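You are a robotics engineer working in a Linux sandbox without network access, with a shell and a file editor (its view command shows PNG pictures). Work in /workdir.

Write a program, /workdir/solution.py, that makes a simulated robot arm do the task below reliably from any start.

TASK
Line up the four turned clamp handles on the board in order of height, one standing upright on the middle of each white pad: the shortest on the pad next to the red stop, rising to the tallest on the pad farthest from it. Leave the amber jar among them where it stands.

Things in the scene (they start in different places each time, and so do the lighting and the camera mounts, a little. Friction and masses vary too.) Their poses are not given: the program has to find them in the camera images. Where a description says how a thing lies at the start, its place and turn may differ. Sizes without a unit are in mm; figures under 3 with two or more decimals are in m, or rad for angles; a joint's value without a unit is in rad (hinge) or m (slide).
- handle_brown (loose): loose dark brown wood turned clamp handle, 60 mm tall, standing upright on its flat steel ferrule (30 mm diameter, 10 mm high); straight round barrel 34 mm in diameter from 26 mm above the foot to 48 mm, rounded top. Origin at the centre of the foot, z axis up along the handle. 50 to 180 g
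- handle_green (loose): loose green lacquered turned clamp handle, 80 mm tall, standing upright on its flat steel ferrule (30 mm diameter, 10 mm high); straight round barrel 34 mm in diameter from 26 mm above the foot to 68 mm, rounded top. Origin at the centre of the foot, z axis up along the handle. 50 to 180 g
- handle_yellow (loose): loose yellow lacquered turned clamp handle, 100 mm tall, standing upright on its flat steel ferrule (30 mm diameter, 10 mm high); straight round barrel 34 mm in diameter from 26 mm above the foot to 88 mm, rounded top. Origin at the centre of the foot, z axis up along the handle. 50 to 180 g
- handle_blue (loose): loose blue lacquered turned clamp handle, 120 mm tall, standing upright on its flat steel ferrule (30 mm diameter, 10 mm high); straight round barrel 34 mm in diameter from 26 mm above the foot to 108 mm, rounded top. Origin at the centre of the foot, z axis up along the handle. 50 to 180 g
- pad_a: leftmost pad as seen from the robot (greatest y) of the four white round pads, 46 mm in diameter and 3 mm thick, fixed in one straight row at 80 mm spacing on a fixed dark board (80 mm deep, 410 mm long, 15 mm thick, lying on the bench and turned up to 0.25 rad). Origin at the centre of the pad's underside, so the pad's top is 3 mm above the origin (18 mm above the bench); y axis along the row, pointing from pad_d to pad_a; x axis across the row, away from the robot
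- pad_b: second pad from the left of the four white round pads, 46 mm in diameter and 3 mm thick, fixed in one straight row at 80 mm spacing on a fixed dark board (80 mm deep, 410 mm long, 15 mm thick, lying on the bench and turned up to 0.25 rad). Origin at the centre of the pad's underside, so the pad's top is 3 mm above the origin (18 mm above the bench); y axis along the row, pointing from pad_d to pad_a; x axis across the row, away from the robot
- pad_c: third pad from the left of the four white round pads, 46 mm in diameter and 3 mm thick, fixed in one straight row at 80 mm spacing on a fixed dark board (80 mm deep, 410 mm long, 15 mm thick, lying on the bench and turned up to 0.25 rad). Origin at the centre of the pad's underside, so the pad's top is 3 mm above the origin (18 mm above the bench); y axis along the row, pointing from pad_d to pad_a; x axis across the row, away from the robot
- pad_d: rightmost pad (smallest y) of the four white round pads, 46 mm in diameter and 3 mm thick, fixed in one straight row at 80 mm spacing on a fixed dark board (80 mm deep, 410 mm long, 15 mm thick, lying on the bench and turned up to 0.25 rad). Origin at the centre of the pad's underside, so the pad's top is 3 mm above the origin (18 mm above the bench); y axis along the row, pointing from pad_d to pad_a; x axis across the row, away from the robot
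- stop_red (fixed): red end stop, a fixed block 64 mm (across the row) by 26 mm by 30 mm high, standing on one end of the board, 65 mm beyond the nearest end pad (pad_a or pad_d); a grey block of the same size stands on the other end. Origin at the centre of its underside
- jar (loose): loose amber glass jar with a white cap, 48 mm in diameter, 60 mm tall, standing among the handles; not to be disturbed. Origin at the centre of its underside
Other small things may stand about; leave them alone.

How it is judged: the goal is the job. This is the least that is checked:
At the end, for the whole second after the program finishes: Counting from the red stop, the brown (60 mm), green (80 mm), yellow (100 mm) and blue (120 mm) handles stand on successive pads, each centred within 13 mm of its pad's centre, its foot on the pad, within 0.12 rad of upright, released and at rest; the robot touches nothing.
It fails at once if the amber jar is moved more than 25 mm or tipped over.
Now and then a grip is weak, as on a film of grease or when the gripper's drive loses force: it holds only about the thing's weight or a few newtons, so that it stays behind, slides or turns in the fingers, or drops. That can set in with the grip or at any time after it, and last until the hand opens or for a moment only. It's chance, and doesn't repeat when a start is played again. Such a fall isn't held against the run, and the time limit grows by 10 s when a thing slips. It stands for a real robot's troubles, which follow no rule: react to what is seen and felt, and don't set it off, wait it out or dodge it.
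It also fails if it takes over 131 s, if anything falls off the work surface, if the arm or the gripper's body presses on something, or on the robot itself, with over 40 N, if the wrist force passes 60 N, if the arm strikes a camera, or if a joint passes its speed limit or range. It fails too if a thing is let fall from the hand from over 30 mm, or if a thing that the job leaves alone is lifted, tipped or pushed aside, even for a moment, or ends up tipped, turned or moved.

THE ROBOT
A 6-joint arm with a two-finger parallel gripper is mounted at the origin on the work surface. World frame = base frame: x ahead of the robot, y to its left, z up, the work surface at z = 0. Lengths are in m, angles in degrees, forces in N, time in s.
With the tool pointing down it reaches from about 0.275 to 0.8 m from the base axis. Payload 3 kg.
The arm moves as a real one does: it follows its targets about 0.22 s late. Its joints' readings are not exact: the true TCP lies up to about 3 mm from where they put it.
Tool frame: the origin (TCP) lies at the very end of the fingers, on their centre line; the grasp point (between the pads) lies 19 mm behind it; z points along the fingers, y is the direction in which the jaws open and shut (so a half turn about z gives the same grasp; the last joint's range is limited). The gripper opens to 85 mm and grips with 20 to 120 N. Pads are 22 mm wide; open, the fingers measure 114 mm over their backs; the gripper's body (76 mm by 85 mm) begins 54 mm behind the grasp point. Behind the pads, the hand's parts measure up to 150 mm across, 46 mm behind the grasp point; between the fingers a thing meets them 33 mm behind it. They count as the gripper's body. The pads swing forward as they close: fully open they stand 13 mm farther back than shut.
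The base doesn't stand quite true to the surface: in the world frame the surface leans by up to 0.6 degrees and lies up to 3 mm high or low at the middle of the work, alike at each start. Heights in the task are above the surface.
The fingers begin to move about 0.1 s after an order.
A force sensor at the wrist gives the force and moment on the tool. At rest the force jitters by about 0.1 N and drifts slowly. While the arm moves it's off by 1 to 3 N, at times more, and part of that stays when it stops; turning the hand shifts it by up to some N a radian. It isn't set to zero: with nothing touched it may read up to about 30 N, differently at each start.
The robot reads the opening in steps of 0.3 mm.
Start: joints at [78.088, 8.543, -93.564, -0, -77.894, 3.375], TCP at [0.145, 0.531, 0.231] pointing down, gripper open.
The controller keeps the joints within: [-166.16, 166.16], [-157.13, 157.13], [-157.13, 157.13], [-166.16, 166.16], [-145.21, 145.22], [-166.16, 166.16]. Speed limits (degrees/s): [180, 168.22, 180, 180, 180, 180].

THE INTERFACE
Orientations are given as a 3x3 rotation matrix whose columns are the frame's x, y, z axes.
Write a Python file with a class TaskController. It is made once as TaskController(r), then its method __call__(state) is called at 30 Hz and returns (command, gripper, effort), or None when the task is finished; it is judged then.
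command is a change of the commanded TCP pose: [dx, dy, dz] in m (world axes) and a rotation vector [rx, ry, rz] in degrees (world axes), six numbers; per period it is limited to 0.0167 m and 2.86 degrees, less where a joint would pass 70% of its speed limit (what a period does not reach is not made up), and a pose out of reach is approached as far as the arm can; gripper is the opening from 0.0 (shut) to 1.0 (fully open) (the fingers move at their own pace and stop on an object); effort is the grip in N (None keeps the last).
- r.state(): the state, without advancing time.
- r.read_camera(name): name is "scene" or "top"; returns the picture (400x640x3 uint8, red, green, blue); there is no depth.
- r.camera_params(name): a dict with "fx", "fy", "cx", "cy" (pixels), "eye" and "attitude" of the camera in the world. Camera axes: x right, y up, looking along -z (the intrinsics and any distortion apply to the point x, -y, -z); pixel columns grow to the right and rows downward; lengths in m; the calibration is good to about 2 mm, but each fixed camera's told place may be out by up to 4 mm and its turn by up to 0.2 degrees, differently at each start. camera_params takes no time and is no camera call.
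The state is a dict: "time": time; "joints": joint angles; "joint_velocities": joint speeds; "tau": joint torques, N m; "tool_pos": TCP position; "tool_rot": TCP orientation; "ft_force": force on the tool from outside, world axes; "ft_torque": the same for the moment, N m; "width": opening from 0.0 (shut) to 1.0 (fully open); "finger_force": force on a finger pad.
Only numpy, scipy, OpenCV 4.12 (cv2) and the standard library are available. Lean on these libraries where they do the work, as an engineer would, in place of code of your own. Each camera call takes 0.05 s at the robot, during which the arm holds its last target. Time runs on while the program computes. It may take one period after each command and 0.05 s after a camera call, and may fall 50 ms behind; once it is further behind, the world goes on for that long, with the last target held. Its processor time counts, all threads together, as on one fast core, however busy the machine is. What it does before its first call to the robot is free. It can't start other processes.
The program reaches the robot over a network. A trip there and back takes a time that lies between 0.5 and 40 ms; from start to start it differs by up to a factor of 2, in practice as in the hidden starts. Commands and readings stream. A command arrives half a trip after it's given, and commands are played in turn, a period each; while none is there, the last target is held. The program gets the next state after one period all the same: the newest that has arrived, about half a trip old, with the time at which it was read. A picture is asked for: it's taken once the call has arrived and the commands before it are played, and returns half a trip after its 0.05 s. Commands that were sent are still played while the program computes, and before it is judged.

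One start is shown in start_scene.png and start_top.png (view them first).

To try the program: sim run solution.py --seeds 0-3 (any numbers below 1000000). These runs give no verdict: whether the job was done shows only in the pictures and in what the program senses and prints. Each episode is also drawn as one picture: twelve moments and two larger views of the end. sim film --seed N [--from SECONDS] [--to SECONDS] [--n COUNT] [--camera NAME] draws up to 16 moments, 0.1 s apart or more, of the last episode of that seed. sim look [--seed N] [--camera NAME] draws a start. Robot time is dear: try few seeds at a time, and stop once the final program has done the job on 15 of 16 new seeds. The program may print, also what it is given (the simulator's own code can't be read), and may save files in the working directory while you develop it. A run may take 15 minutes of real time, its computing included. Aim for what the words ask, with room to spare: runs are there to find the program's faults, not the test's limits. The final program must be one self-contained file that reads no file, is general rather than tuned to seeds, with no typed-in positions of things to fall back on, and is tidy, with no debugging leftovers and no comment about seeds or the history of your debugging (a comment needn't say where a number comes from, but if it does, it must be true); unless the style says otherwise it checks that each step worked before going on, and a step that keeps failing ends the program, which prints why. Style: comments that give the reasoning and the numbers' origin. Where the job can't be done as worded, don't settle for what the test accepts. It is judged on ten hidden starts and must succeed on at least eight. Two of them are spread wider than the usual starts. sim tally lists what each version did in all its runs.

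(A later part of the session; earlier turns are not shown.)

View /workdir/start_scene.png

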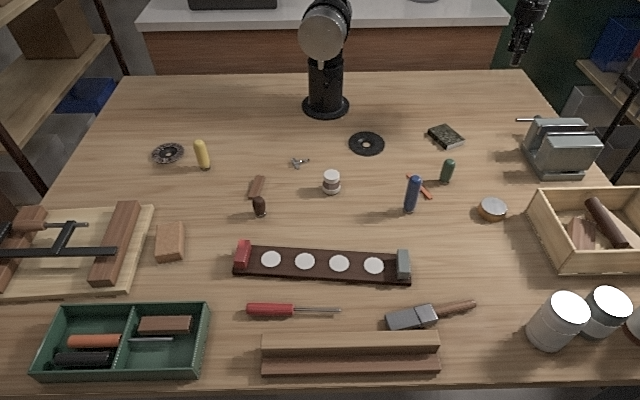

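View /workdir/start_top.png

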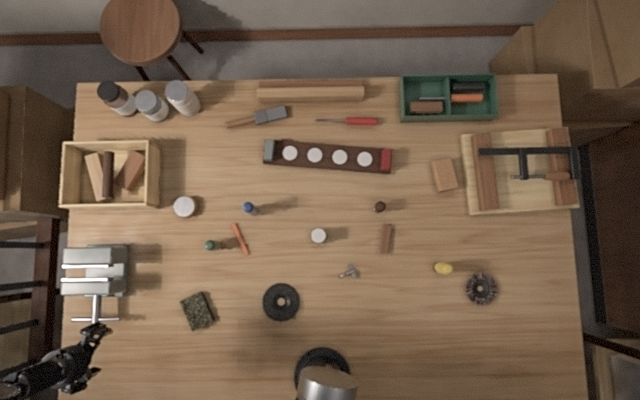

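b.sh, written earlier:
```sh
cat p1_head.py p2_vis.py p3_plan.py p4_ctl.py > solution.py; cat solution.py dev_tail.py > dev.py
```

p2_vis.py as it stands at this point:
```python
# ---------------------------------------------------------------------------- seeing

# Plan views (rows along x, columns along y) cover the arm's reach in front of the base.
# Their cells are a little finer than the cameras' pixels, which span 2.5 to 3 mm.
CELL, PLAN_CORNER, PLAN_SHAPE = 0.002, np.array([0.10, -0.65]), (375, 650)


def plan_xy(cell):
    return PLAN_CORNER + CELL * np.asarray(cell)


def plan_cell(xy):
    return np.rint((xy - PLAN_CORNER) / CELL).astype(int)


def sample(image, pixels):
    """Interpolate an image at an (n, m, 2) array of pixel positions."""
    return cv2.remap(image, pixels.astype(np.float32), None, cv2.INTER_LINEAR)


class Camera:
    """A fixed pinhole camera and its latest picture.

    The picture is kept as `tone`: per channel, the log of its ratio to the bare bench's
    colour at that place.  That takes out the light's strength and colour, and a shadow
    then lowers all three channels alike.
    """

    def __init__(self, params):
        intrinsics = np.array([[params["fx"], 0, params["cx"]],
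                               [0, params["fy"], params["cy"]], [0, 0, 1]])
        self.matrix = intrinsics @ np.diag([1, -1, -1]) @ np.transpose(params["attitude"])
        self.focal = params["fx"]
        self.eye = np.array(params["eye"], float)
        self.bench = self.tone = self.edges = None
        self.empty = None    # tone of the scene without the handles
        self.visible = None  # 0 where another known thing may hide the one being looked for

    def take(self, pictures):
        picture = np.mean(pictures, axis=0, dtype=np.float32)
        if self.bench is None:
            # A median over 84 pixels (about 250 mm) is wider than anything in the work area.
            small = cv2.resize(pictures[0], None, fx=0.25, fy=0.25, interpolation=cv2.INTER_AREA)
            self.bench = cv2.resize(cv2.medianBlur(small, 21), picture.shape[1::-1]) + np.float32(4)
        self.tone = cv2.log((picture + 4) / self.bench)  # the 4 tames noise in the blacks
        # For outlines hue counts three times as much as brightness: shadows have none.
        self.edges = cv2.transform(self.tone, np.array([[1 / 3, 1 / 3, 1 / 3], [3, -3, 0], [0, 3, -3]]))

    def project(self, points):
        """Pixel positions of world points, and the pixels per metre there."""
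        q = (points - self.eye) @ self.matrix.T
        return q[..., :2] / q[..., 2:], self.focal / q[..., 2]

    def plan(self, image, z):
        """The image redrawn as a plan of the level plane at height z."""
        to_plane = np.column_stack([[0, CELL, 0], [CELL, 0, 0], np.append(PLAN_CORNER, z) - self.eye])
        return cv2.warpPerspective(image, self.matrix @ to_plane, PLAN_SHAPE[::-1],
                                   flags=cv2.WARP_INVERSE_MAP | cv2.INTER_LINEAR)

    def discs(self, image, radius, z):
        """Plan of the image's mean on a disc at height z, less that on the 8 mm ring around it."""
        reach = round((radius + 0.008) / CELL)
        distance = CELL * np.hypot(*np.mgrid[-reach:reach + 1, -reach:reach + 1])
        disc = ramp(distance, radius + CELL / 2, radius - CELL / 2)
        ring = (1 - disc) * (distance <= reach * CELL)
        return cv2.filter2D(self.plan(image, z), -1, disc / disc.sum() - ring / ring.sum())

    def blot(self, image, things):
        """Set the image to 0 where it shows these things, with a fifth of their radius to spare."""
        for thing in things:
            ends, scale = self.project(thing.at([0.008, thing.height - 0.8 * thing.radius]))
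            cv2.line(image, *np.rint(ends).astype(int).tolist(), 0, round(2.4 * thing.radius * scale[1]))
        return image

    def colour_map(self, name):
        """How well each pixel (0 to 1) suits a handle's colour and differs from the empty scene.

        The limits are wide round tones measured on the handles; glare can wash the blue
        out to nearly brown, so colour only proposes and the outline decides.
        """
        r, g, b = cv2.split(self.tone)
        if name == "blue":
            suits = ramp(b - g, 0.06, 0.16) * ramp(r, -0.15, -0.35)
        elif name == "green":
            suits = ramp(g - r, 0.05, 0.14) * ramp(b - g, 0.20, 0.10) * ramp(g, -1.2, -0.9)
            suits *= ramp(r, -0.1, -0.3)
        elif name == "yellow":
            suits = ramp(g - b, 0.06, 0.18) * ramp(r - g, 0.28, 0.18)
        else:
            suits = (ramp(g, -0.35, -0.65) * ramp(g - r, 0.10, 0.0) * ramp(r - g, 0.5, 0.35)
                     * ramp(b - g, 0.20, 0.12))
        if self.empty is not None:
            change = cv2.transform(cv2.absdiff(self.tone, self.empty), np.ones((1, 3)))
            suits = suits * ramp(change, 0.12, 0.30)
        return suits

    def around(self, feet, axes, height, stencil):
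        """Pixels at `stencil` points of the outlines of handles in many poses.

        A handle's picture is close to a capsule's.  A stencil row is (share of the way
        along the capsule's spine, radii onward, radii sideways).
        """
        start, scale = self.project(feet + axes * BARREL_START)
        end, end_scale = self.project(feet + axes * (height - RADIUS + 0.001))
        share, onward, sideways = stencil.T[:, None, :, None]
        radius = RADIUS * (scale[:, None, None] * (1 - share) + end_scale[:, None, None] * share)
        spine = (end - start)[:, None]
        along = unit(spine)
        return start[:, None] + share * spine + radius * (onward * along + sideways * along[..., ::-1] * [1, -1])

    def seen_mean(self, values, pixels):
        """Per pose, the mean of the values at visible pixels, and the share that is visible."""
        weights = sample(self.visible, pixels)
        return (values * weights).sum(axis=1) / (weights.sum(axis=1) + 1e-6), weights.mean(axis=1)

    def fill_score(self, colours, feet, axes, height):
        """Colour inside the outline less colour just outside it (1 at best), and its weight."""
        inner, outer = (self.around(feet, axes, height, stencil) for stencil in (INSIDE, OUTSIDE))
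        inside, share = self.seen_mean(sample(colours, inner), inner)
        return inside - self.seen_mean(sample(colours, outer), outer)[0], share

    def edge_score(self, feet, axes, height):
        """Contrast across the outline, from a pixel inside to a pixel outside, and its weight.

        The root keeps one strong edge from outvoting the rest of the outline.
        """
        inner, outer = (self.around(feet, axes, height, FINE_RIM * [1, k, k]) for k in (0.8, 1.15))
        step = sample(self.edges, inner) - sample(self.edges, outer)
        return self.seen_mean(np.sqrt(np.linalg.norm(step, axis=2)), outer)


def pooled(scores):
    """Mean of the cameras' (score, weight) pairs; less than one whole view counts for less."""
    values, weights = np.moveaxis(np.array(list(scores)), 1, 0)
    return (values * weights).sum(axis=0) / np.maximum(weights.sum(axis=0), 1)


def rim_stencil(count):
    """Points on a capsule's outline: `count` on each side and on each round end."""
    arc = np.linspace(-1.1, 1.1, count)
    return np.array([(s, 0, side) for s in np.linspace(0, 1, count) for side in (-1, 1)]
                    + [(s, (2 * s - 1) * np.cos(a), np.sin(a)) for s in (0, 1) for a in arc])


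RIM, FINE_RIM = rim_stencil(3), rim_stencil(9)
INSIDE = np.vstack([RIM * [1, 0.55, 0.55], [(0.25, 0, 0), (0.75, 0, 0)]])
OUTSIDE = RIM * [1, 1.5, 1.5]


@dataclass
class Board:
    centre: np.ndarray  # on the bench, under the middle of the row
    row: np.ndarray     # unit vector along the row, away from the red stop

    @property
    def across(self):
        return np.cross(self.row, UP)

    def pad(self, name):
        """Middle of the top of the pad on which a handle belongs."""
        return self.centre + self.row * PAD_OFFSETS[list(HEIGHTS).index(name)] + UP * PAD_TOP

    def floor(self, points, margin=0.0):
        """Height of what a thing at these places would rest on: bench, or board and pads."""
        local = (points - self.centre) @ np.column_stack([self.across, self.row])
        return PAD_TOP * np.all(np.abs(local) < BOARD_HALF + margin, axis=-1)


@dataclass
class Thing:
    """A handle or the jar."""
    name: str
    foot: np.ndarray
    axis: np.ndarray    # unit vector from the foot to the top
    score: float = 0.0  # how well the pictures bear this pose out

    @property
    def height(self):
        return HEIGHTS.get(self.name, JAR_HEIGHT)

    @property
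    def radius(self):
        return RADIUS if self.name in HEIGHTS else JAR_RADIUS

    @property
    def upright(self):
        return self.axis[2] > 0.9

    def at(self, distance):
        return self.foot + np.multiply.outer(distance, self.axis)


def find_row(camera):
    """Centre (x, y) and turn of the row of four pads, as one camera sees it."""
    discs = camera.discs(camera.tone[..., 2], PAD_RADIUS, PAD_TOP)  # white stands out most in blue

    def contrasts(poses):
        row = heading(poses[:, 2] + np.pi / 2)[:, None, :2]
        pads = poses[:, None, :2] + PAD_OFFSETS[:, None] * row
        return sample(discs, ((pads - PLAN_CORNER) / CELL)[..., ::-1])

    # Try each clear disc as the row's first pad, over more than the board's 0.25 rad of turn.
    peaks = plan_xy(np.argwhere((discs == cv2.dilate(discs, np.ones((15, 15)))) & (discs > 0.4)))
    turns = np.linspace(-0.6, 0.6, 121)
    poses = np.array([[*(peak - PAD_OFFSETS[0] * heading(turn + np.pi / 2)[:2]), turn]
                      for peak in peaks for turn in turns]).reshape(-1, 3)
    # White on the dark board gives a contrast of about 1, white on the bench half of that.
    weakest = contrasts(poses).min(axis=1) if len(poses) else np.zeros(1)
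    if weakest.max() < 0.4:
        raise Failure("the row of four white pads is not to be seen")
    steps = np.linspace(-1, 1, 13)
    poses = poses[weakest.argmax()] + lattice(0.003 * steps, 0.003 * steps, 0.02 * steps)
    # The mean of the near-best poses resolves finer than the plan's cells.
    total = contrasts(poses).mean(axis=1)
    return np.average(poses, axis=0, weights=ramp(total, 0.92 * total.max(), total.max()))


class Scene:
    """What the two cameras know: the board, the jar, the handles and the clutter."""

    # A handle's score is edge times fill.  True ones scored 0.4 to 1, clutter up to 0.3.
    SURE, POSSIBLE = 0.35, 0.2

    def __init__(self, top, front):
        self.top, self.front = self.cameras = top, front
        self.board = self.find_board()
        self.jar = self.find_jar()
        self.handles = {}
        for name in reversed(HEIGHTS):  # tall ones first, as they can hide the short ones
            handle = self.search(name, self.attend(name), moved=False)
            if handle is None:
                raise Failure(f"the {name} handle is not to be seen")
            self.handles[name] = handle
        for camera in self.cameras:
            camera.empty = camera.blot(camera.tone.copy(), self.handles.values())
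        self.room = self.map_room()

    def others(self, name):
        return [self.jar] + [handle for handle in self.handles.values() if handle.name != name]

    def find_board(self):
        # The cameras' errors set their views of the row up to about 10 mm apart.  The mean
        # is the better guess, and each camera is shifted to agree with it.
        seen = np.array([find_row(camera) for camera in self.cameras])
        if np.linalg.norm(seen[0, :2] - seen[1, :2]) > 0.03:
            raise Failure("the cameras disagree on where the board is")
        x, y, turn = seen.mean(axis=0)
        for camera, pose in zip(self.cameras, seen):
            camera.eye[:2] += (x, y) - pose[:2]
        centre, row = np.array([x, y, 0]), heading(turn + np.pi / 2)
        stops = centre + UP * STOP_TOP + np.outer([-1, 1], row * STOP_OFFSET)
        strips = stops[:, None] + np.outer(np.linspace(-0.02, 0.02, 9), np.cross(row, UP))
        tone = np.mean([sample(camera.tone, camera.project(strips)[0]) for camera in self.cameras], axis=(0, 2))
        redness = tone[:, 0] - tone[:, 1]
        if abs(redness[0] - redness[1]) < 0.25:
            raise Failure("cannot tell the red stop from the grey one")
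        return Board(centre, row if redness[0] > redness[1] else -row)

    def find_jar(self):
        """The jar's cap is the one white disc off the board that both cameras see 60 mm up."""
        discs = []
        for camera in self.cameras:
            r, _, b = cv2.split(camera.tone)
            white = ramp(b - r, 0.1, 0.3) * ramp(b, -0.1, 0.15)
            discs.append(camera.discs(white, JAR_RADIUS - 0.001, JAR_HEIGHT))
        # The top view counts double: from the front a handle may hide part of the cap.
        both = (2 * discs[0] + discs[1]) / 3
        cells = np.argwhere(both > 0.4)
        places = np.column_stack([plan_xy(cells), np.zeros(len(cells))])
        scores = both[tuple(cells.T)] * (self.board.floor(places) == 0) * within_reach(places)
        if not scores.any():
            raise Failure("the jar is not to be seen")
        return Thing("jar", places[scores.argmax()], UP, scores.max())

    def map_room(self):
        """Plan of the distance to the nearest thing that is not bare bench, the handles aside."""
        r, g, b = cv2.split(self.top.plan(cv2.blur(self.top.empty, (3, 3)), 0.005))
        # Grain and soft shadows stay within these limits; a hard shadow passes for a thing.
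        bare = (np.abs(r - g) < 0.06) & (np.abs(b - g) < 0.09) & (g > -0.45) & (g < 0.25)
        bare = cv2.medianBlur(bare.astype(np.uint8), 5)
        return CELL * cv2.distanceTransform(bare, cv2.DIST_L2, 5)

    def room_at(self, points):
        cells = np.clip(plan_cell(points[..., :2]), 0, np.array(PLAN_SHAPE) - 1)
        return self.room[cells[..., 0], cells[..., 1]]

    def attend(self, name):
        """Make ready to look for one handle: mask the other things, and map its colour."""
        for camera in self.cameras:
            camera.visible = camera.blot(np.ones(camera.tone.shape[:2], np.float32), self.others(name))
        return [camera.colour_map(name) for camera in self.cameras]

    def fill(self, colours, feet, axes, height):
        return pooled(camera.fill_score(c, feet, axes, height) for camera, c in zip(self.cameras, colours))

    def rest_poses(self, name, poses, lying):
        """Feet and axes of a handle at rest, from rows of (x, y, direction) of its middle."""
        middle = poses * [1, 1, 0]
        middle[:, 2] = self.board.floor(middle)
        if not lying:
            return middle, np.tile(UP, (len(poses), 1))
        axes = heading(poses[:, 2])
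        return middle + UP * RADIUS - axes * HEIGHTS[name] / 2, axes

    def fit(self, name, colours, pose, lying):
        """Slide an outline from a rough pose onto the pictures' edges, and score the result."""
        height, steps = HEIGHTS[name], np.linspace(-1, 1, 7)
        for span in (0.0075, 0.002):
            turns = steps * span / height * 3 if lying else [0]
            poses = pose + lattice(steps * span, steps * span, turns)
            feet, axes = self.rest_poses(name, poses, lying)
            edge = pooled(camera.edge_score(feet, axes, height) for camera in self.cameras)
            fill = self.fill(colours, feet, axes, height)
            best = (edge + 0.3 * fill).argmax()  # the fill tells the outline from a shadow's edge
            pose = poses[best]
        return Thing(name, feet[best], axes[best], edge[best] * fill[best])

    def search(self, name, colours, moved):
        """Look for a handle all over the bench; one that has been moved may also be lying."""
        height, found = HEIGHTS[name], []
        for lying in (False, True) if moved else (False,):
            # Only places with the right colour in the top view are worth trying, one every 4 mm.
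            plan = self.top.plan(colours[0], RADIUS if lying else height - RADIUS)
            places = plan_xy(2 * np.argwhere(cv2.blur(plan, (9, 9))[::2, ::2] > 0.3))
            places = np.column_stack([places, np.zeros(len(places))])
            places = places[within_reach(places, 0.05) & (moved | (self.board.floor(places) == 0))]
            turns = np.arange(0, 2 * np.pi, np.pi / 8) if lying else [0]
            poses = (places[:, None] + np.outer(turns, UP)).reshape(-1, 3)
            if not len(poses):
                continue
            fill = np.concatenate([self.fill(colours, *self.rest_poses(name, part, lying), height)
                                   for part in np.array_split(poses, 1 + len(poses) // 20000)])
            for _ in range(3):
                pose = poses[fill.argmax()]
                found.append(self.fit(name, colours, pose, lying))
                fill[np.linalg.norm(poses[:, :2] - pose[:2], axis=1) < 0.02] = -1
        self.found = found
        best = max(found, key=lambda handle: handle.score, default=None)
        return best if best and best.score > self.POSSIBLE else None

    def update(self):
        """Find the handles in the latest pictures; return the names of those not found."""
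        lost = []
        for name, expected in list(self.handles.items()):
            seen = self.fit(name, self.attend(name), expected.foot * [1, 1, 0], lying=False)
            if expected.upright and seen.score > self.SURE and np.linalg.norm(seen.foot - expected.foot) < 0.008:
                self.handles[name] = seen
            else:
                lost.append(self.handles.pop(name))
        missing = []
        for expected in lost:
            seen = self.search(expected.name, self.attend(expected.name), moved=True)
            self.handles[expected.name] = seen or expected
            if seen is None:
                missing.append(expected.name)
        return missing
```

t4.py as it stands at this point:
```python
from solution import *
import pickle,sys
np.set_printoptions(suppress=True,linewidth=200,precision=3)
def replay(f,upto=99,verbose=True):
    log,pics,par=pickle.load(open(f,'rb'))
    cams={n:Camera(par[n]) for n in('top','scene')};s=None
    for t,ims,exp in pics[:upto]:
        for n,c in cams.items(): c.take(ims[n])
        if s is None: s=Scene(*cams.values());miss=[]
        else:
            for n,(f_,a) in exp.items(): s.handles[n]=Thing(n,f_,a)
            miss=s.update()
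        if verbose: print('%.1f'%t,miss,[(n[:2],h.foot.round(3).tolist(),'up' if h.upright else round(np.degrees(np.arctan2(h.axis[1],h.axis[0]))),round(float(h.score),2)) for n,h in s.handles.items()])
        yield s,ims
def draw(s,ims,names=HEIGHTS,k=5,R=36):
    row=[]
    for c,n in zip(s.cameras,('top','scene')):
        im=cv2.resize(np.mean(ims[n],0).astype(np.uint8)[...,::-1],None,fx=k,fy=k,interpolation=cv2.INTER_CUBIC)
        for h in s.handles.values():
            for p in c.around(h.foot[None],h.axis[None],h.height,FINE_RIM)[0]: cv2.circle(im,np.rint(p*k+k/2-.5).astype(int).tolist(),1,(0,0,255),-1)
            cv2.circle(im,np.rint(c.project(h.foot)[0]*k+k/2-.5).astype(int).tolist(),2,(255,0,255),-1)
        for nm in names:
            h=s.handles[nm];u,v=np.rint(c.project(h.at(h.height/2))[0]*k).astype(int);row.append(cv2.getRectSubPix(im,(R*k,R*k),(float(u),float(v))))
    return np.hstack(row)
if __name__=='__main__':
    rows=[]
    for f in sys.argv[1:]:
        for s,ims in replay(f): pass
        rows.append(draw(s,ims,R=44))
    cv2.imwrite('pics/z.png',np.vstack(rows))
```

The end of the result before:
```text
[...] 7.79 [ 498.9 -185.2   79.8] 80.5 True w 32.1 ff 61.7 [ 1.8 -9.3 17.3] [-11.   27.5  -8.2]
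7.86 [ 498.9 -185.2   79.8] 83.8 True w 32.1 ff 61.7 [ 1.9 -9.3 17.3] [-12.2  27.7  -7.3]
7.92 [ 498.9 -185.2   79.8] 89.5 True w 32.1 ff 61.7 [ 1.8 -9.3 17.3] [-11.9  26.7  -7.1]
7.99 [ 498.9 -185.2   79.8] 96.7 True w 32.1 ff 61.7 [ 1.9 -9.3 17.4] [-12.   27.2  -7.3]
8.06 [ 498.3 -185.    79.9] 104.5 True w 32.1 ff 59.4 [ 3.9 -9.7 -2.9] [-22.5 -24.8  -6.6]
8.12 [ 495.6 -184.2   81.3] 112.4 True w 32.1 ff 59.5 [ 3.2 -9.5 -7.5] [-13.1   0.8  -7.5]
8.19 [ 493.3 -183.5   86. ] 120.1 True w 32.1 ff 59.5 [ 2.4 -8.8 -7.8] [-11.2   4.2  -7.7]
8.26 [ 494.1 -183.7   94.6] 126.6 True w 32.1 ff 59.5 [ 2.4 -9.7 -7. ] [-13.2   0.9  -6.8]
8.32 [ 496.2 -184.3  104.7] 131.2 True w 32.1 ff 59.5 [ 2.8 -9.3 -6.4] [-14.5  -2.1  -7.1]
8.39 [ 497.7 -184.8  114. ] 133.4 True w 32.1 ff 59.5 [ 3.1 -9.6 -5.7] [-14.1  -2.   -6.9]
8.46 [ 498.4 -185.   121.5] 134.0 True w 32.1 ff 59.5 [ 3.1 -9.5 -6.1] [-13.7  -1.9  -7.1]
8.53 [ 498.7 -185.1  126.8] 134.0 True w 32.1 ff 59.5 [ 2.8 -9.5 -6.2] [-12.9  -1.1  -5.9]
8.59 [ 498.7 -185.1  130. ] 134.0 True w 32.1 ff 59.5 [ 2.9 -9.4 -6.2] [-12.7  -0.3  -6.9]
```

```bash
cd /workdir; python3 - <<'E'
s=open('p2_vis.py').read()
s=s.replace("""        self.bench = self.tone = self.edges = None
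        self.empty = None    # tone of the scene without the handles
        self.visible = None  # 0 where another known thing may hide the one being looked for
""","""        self.bench = self.tone = None
        self.empty = None  # tone of the scene without the handles, once that is known
""")
s=s.replace("""        # For outlines hue counts three times as much as brightness: shadows have none.
        self.edges = cv2.transform(self.tone, np.array([[1 / 3, 1 / 3, 1 / 3], [3, -3, 0], [0, 3, -3]]))
""","")
a=s.index('    def colour_map');b=s.index('def pooled')
s=s[:a]+'''
def colour_map(tone, name):
    """How well each pixel suits a handle's colour, from 0 to 1.

    The limits lie wide around tones measured on the handles.  Glare can wash the blue out
    to nearly brown, so colour only proposes and the outline decides.
    """
    r, g, b = cv2.split(tone)
    if name == "blue":
        return ramp(b - g, 0.06, 0.16) * ramp(r, -0.15, -0.35)
    if name == "green":
        return ramp(g - r, 0.05, 0.14) * ramp(b - g, 0.20, 0.10) * ramp(r, -0.1, -0.3) * ramp(g, -1.2, -0.9)
    if name == "yellow":
        return ramp(g - b, 0.06, 0.18) * ramp(r - g, 0.28, 0.18)
    return ramp(g, -0.35, -0.65) * ramp(g - r, 0.10, 0.0) * ramp(r - g, 0.5, 0.35) * ramp(b - g, 0.20, 0.12)


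class View:
    """One camera's latest picture, made ready for judging poses of one handle."""

    # For outlines hue counts three times as much as brightness: shadows have none.
    EDGE_CHANNELS = np.array([[1 / 3, 1 / 3, 1 / 3], [3, -3, 0], [0, 3, -3]])

    def __init__(self, camera, name, others):
        self.camera, self.height = camera, HEIGHTS[name]
        self.colour = colour_map(camera.tone, name)
        self.edges = [cv2.transform(camera.tone, self.EDGE_CHANNELS)]
        self.visible = camera.blot(np.ones_like(self.colour), others)
        self.telling = self.visible
        if camera.empty is not None:
            # What was there without the handles is no handle, nor is its edge a handle's.  Where
            # it has the handle's colour (the board is brown), colour tells nothing either way.
            change = camera.tone - camera.empty
            self.edges.append(cv2.transform(change, self.EDGE_CHANNELS))
            self.telling = self.visible * (1 - cv2.dilate(colour_map(camera.empty, name), np.ones((2, 2))))
            self.colour *= ramp(cv2.transform(np.abs(change), np.ones((1, 3))), 0.12, 0.30)

    def outline(self, feet, axes, stencil):
        """Pixels at the stencil's points on the handle's picture, for many poses.

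        That picture is close to a capsule's.  A stencil row is (share of the way along the
        capsule's spine, radii onward, radii sideways).
        """
        start, scale = self.camera.project(feet + axes * BARREL_START)
        end, end_scale = self.camera.project(feet + axes * (self.height - RADIUS + 0.001))
        share, onward, sideways = stencil.T[:, None, :, None]
        radius = RADIUS * (scale[:, None, None] * (1 - share) + end_scale[:, None, None] * share)
        spine = (end - start)[:, None]
        along = unit(spine)
        return start[:, None] + share * spine + radius * (onward * along + sideways * along[..., ::-1] * [1, -1])

    def fill_score(self, feet, axes):
        """Colour inside the outline less colour just outside it (1 at best), and its weight."""
        (inside, weight), (outside, _) = (
            weighted_mean(sample(self.colour, pixels), sample(self.telling, pixels))
            for pixels in (self.outline(feet, axes, INSIDE), self.outline(feet, axes, OUTSIDE)))
        return inside - outside, weight

    def edge_score(self, feet, axes):
        """Contrast across the outline, from a pixel inside to a pixel outside, and its weight.

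        The root keeps one strong edge from outvoting the rest of the outline.
        """
        inner, outer = (self.outline(feet, axes, FINE_RIM * [1, k, k]) for k in (0.8, 1.15))
        steps = [np.linalg.norm(sample(image, inner) - sample(image, outer), axis=2) for image in self.edges]
        return weighted_mean(np.sqrt(np.min(steps, axis=0)), sample(self.visible, outer))


def weighted_mean(values, weights):
    """Per row, the weighted mean and the mean weight."""
    return (values * weights).sum(axis=1) / (weights.sum(axis=1) + 1e-6), weights.mean(axis=1)


'''+s[b:]
a=s.index('    def attend');b=s.index('    def rest_poses')
s=s[:a]+'''    def views(self, name):
        return [View(camera, name, self.others(name)) for camera in self.cameras]

'''+s[b:]
s=s.replace('self.attend(','self.views(').replace('name, colours,','name, views,')
s=s.replace("camera.edge_score(feet, axes, height) for camera in self.cameras","view.edge_score(feet, axes) for view in views")
s=s.replace("fill = self.fill(colours, feet, axes, height)","fill = pooled(view.fill_score(feet, axes) for view in views)")
s=s.replace("colours[0]","views[0].colour * views[0].telling")
s=s.replace("""self.fill(colours, *self.rest_poses(name, part, lying), height)
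""","""pooled(view.fill_score(*self.rest_poses(name, part, lying)) for view in views)
""")
open('p2_vis.py','w').write(s)
t=open('t4.py').read().replace("c.around(h.foot[None],h.axis[None],h.height,FINE_RIM)","View(c,h.name,[]).outline(h.foot[None],h.axis[None],FINE_RIM)")
t=t.replace("""[(n[:2],h.foot.round(3).tolist(),""","""[(n[:2],((h.foot-s.board.pad(n))[:2]*1e3).round(1).tolist() if np.linalg.norm(h.foot-s.board.pad(n))<.02 else h.foot.round(3).tolist(),""")
t=t.replace("            for n,(f_,a) in exp.items(): s.handles[n]=Thing(n,f_,a)","            for n,(f_,a) in exp.items():\n                if np.linalg.norm(f_-s.board.pad(n))<.02 or not 'OLD' in os.environ: s.handles[n]=Thing(n,f_,a)").replace("import pickle,sys","import pickle,sys,os")
open('t4.py','w').write(t)
E
sh b.sh; OLD=1 python3 t4.py data/r22010.pkl data/r72520.pkl data/r69395.pkl data/r02067.pkl
```

View /workdir/pics/z.png

```text
1.3 [] [('bl', [0.354, -0.277, 0.0], 'up', 0.74), ('ye', [0.417, -0.172, 0.0], 'up', 0.54), ('gr', [0.318, 0.329, 0.0], 'up', 0.47), ('br', [0.398, 0.191, 0.0], 'up', 0.9)]
15.2 [] [('bl', [0.0, 1.8], 'up', 0.68), ('ye', [0.417, -0.172, 0.0], 'up', 0.51), ('gr', [0.318, 0.329, 0.0], 'up', 0.49), ('br', [0.398, 0.191, 0.0], 'up', 0.92)]
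28.0 [] [('bl', [-0.7, 1.8], 'up', 0.69), ('ye', [1.3, -0.7], 'up', 0.47), ('gr', [0.318, 0.329, 0.0], 'up', 0.49), ('br', [0.398, 0.191, 0.0], 'up', 0.92)]
42.4 [] [('bl', [-0.7, 1.8], 'up', 0.69), ('ye', [1.8, -0.5], 'up', 0.48), ('gr', [0.318, 0.329, 0.0], 'up', 0.49), ('br', [-4.3, -1.8], 'up', 0.65)]
56.3 [] [('bl', [0.0, 1.8], 'up', 0.7), ('ye', [1.3, -0.5], 'up', 0.48), ('gr', [0.7, -4.3], 'up', 0.6), ('br', [-3.0, -1.8], 'up', 0.64)]
1.3 [] [('bl', [0.498, -0.185, 0.0], 'up', 0.79), ('ye', [0.484, -0.358, 0.0], 'up', 0.48), ('gr', [0.394, 0.16, 0.0], 'up', 0.67), ('br', [0.33, 0.36, 0.0], 'up', 0.63)]
15.1 [] [('bl', [0.7, 1.3], 'up', 0.71), ('ye', [0.483, -0.358, 0.0], 'up', 0.45), ('gr', [0.394, 0.16, 0.0], 'up', 0.68), ('br', [0.33, 0.36, 0.0], 'up', 0.71)]
28.8 [] [('bl', [0.7, 1.2], 'up', 0.72), ('ye', [1.8, -0.7], 'up', 0.65), ('gr', [0.394, 0.16, 0.0], 'up', 0.68), ('br', [0.33, 0.359, 0.0], 'up', 0.69)]
42.6 [] [('bl', [0.7, 1.2], 'up', 0.72), ('ye', [1.8, -0.7], 'up', 0.65), ('gr', [-2.5, 0.0], 'up', 0.69), ('br', [0.33, 0.359, 0.0], 'up', 0.69)]
58.5 [] [('bl', [0.7, 1.2], 'up', 0.71), ('ye', [1.8, -0.7], 'up', 0.65), ('gr', [-2.5, 0.0], 'up', 0.7), ('br', [-4.3, -0.7], 'up', 0.58)]
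1.3 [] [('bl', [0.459, 0.103, 0.0], 'up', 0.8), ('ye', [0.351, -0.266, 0.0], 'up', 0.45), ('gr', [0.413, 0.393, 0.0], 'up', 0.6), ('br', [0.469, -0.153, 0.0], 'up', 0.8)]
14.5 [] [('bl', [2.5, -1.8], 'up', 0.67), ('ye', [0.351, -0.267, 0.0], 'up', 0.36), ('gr', [0.413, 0.393, 0.0], 'up', 0.6), ('br', [0.469, -0.153, 0.0], 'up', 0.81)]
28.0 [] [('bl', [2.5, -2.0], 'up', 0.67), ('gr', [0.413, 0.393, 0.0], 'up', 0.6), ('br', [0.469, -0.153, 0.0], 'up', 0.82), ('ye', [9.6, 0.3], 'up', 0.47)]
39.5 [] [('bl', [2.5, -2.0], 'up', 0.67), ('gr', [0.413, 0.393, 0.0], 'up', 0.6), ('br', [0.469, -0.153, 0.0], 'up', 0.8), ('ye', [-2.5, -0.7], 'up', 0.52)]
52.5 [] [('bl', [2.5, -2.0], 'up', 0.67), ('gr', [0.413, 0.393, 0.0], 'up', 0.59), ('br', [-2.5, 0.0], 'up', 0.59), ('ye', [-2.5, -0.7], 'up', 0.54)]
53.3 [] [('bl', [2.5, -1.3], 'up', 0.64), ('gr', [0.413, 0.393, 0.0], 'up', 0.57), ('br', [-2.5, 0.0], 'up', 0.59), ('ye', [-1.8, -0.7], 'up', 0.51)]
68.6 [] [('bl', [2.5, -2.0], 'up', 0.67), ('gr', [0.7, -0.7], 'up', 0.69), ('br', [-2.5, 0.0], 'up', 0.63), ('ye', [-2.7, -0.7], 'up', 0.52)]
1.3 [] [('bl', [0.464, 0.364, 0.0], 'up', 0.63), ('ye', [0.516, 0.07, 0.0], 'up', 0.54), ('gr', [0.508, -0.009, 0.0], 'up', 0.69), ('br', [0.38, -0.299, 0.0], 'up', 0.79)]
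15.4 [] [('bl', [0.7, 0.0], 'up', 0.63), ('ye', [0.516, 0.07, 0.0], 'up', 0.48), ('gr', [0.508, -0.009, 0.0], 'up', 0.68), ('br', [0.38, -0.299, 0.0], 'up', 0.79)]
30.0 [] [('bl', [0.7, 0.5], 'up', 0.65), ('ye', [-1.3, 0.7], 'up', 0.5), ('gr', [0.511, -0.009, 0.0], 'up', 0.68), ('br', [0.38, -0.299, 0.0], 'up', 0.8)]
43.0 [] [('bl', [0.0, 0.5], 'up', 0.65), ('ye', [3.2, 0.0], 'up', 0.51), ('gr', [-2.5, -1.2], 'up', 0.66), ('br', [0.38, -0.299, 0.0], 'up', 0.8)]
57.3 [] [('bl', [0.7, -0.2], 'up', 0.66), ('ye', [2.5, 0.0], 'up', 0.51), ('gr', [0.0, -1.8], 'up', 0.64), ('br', [-3.8, -1.3], 'up', 0.58)]
```

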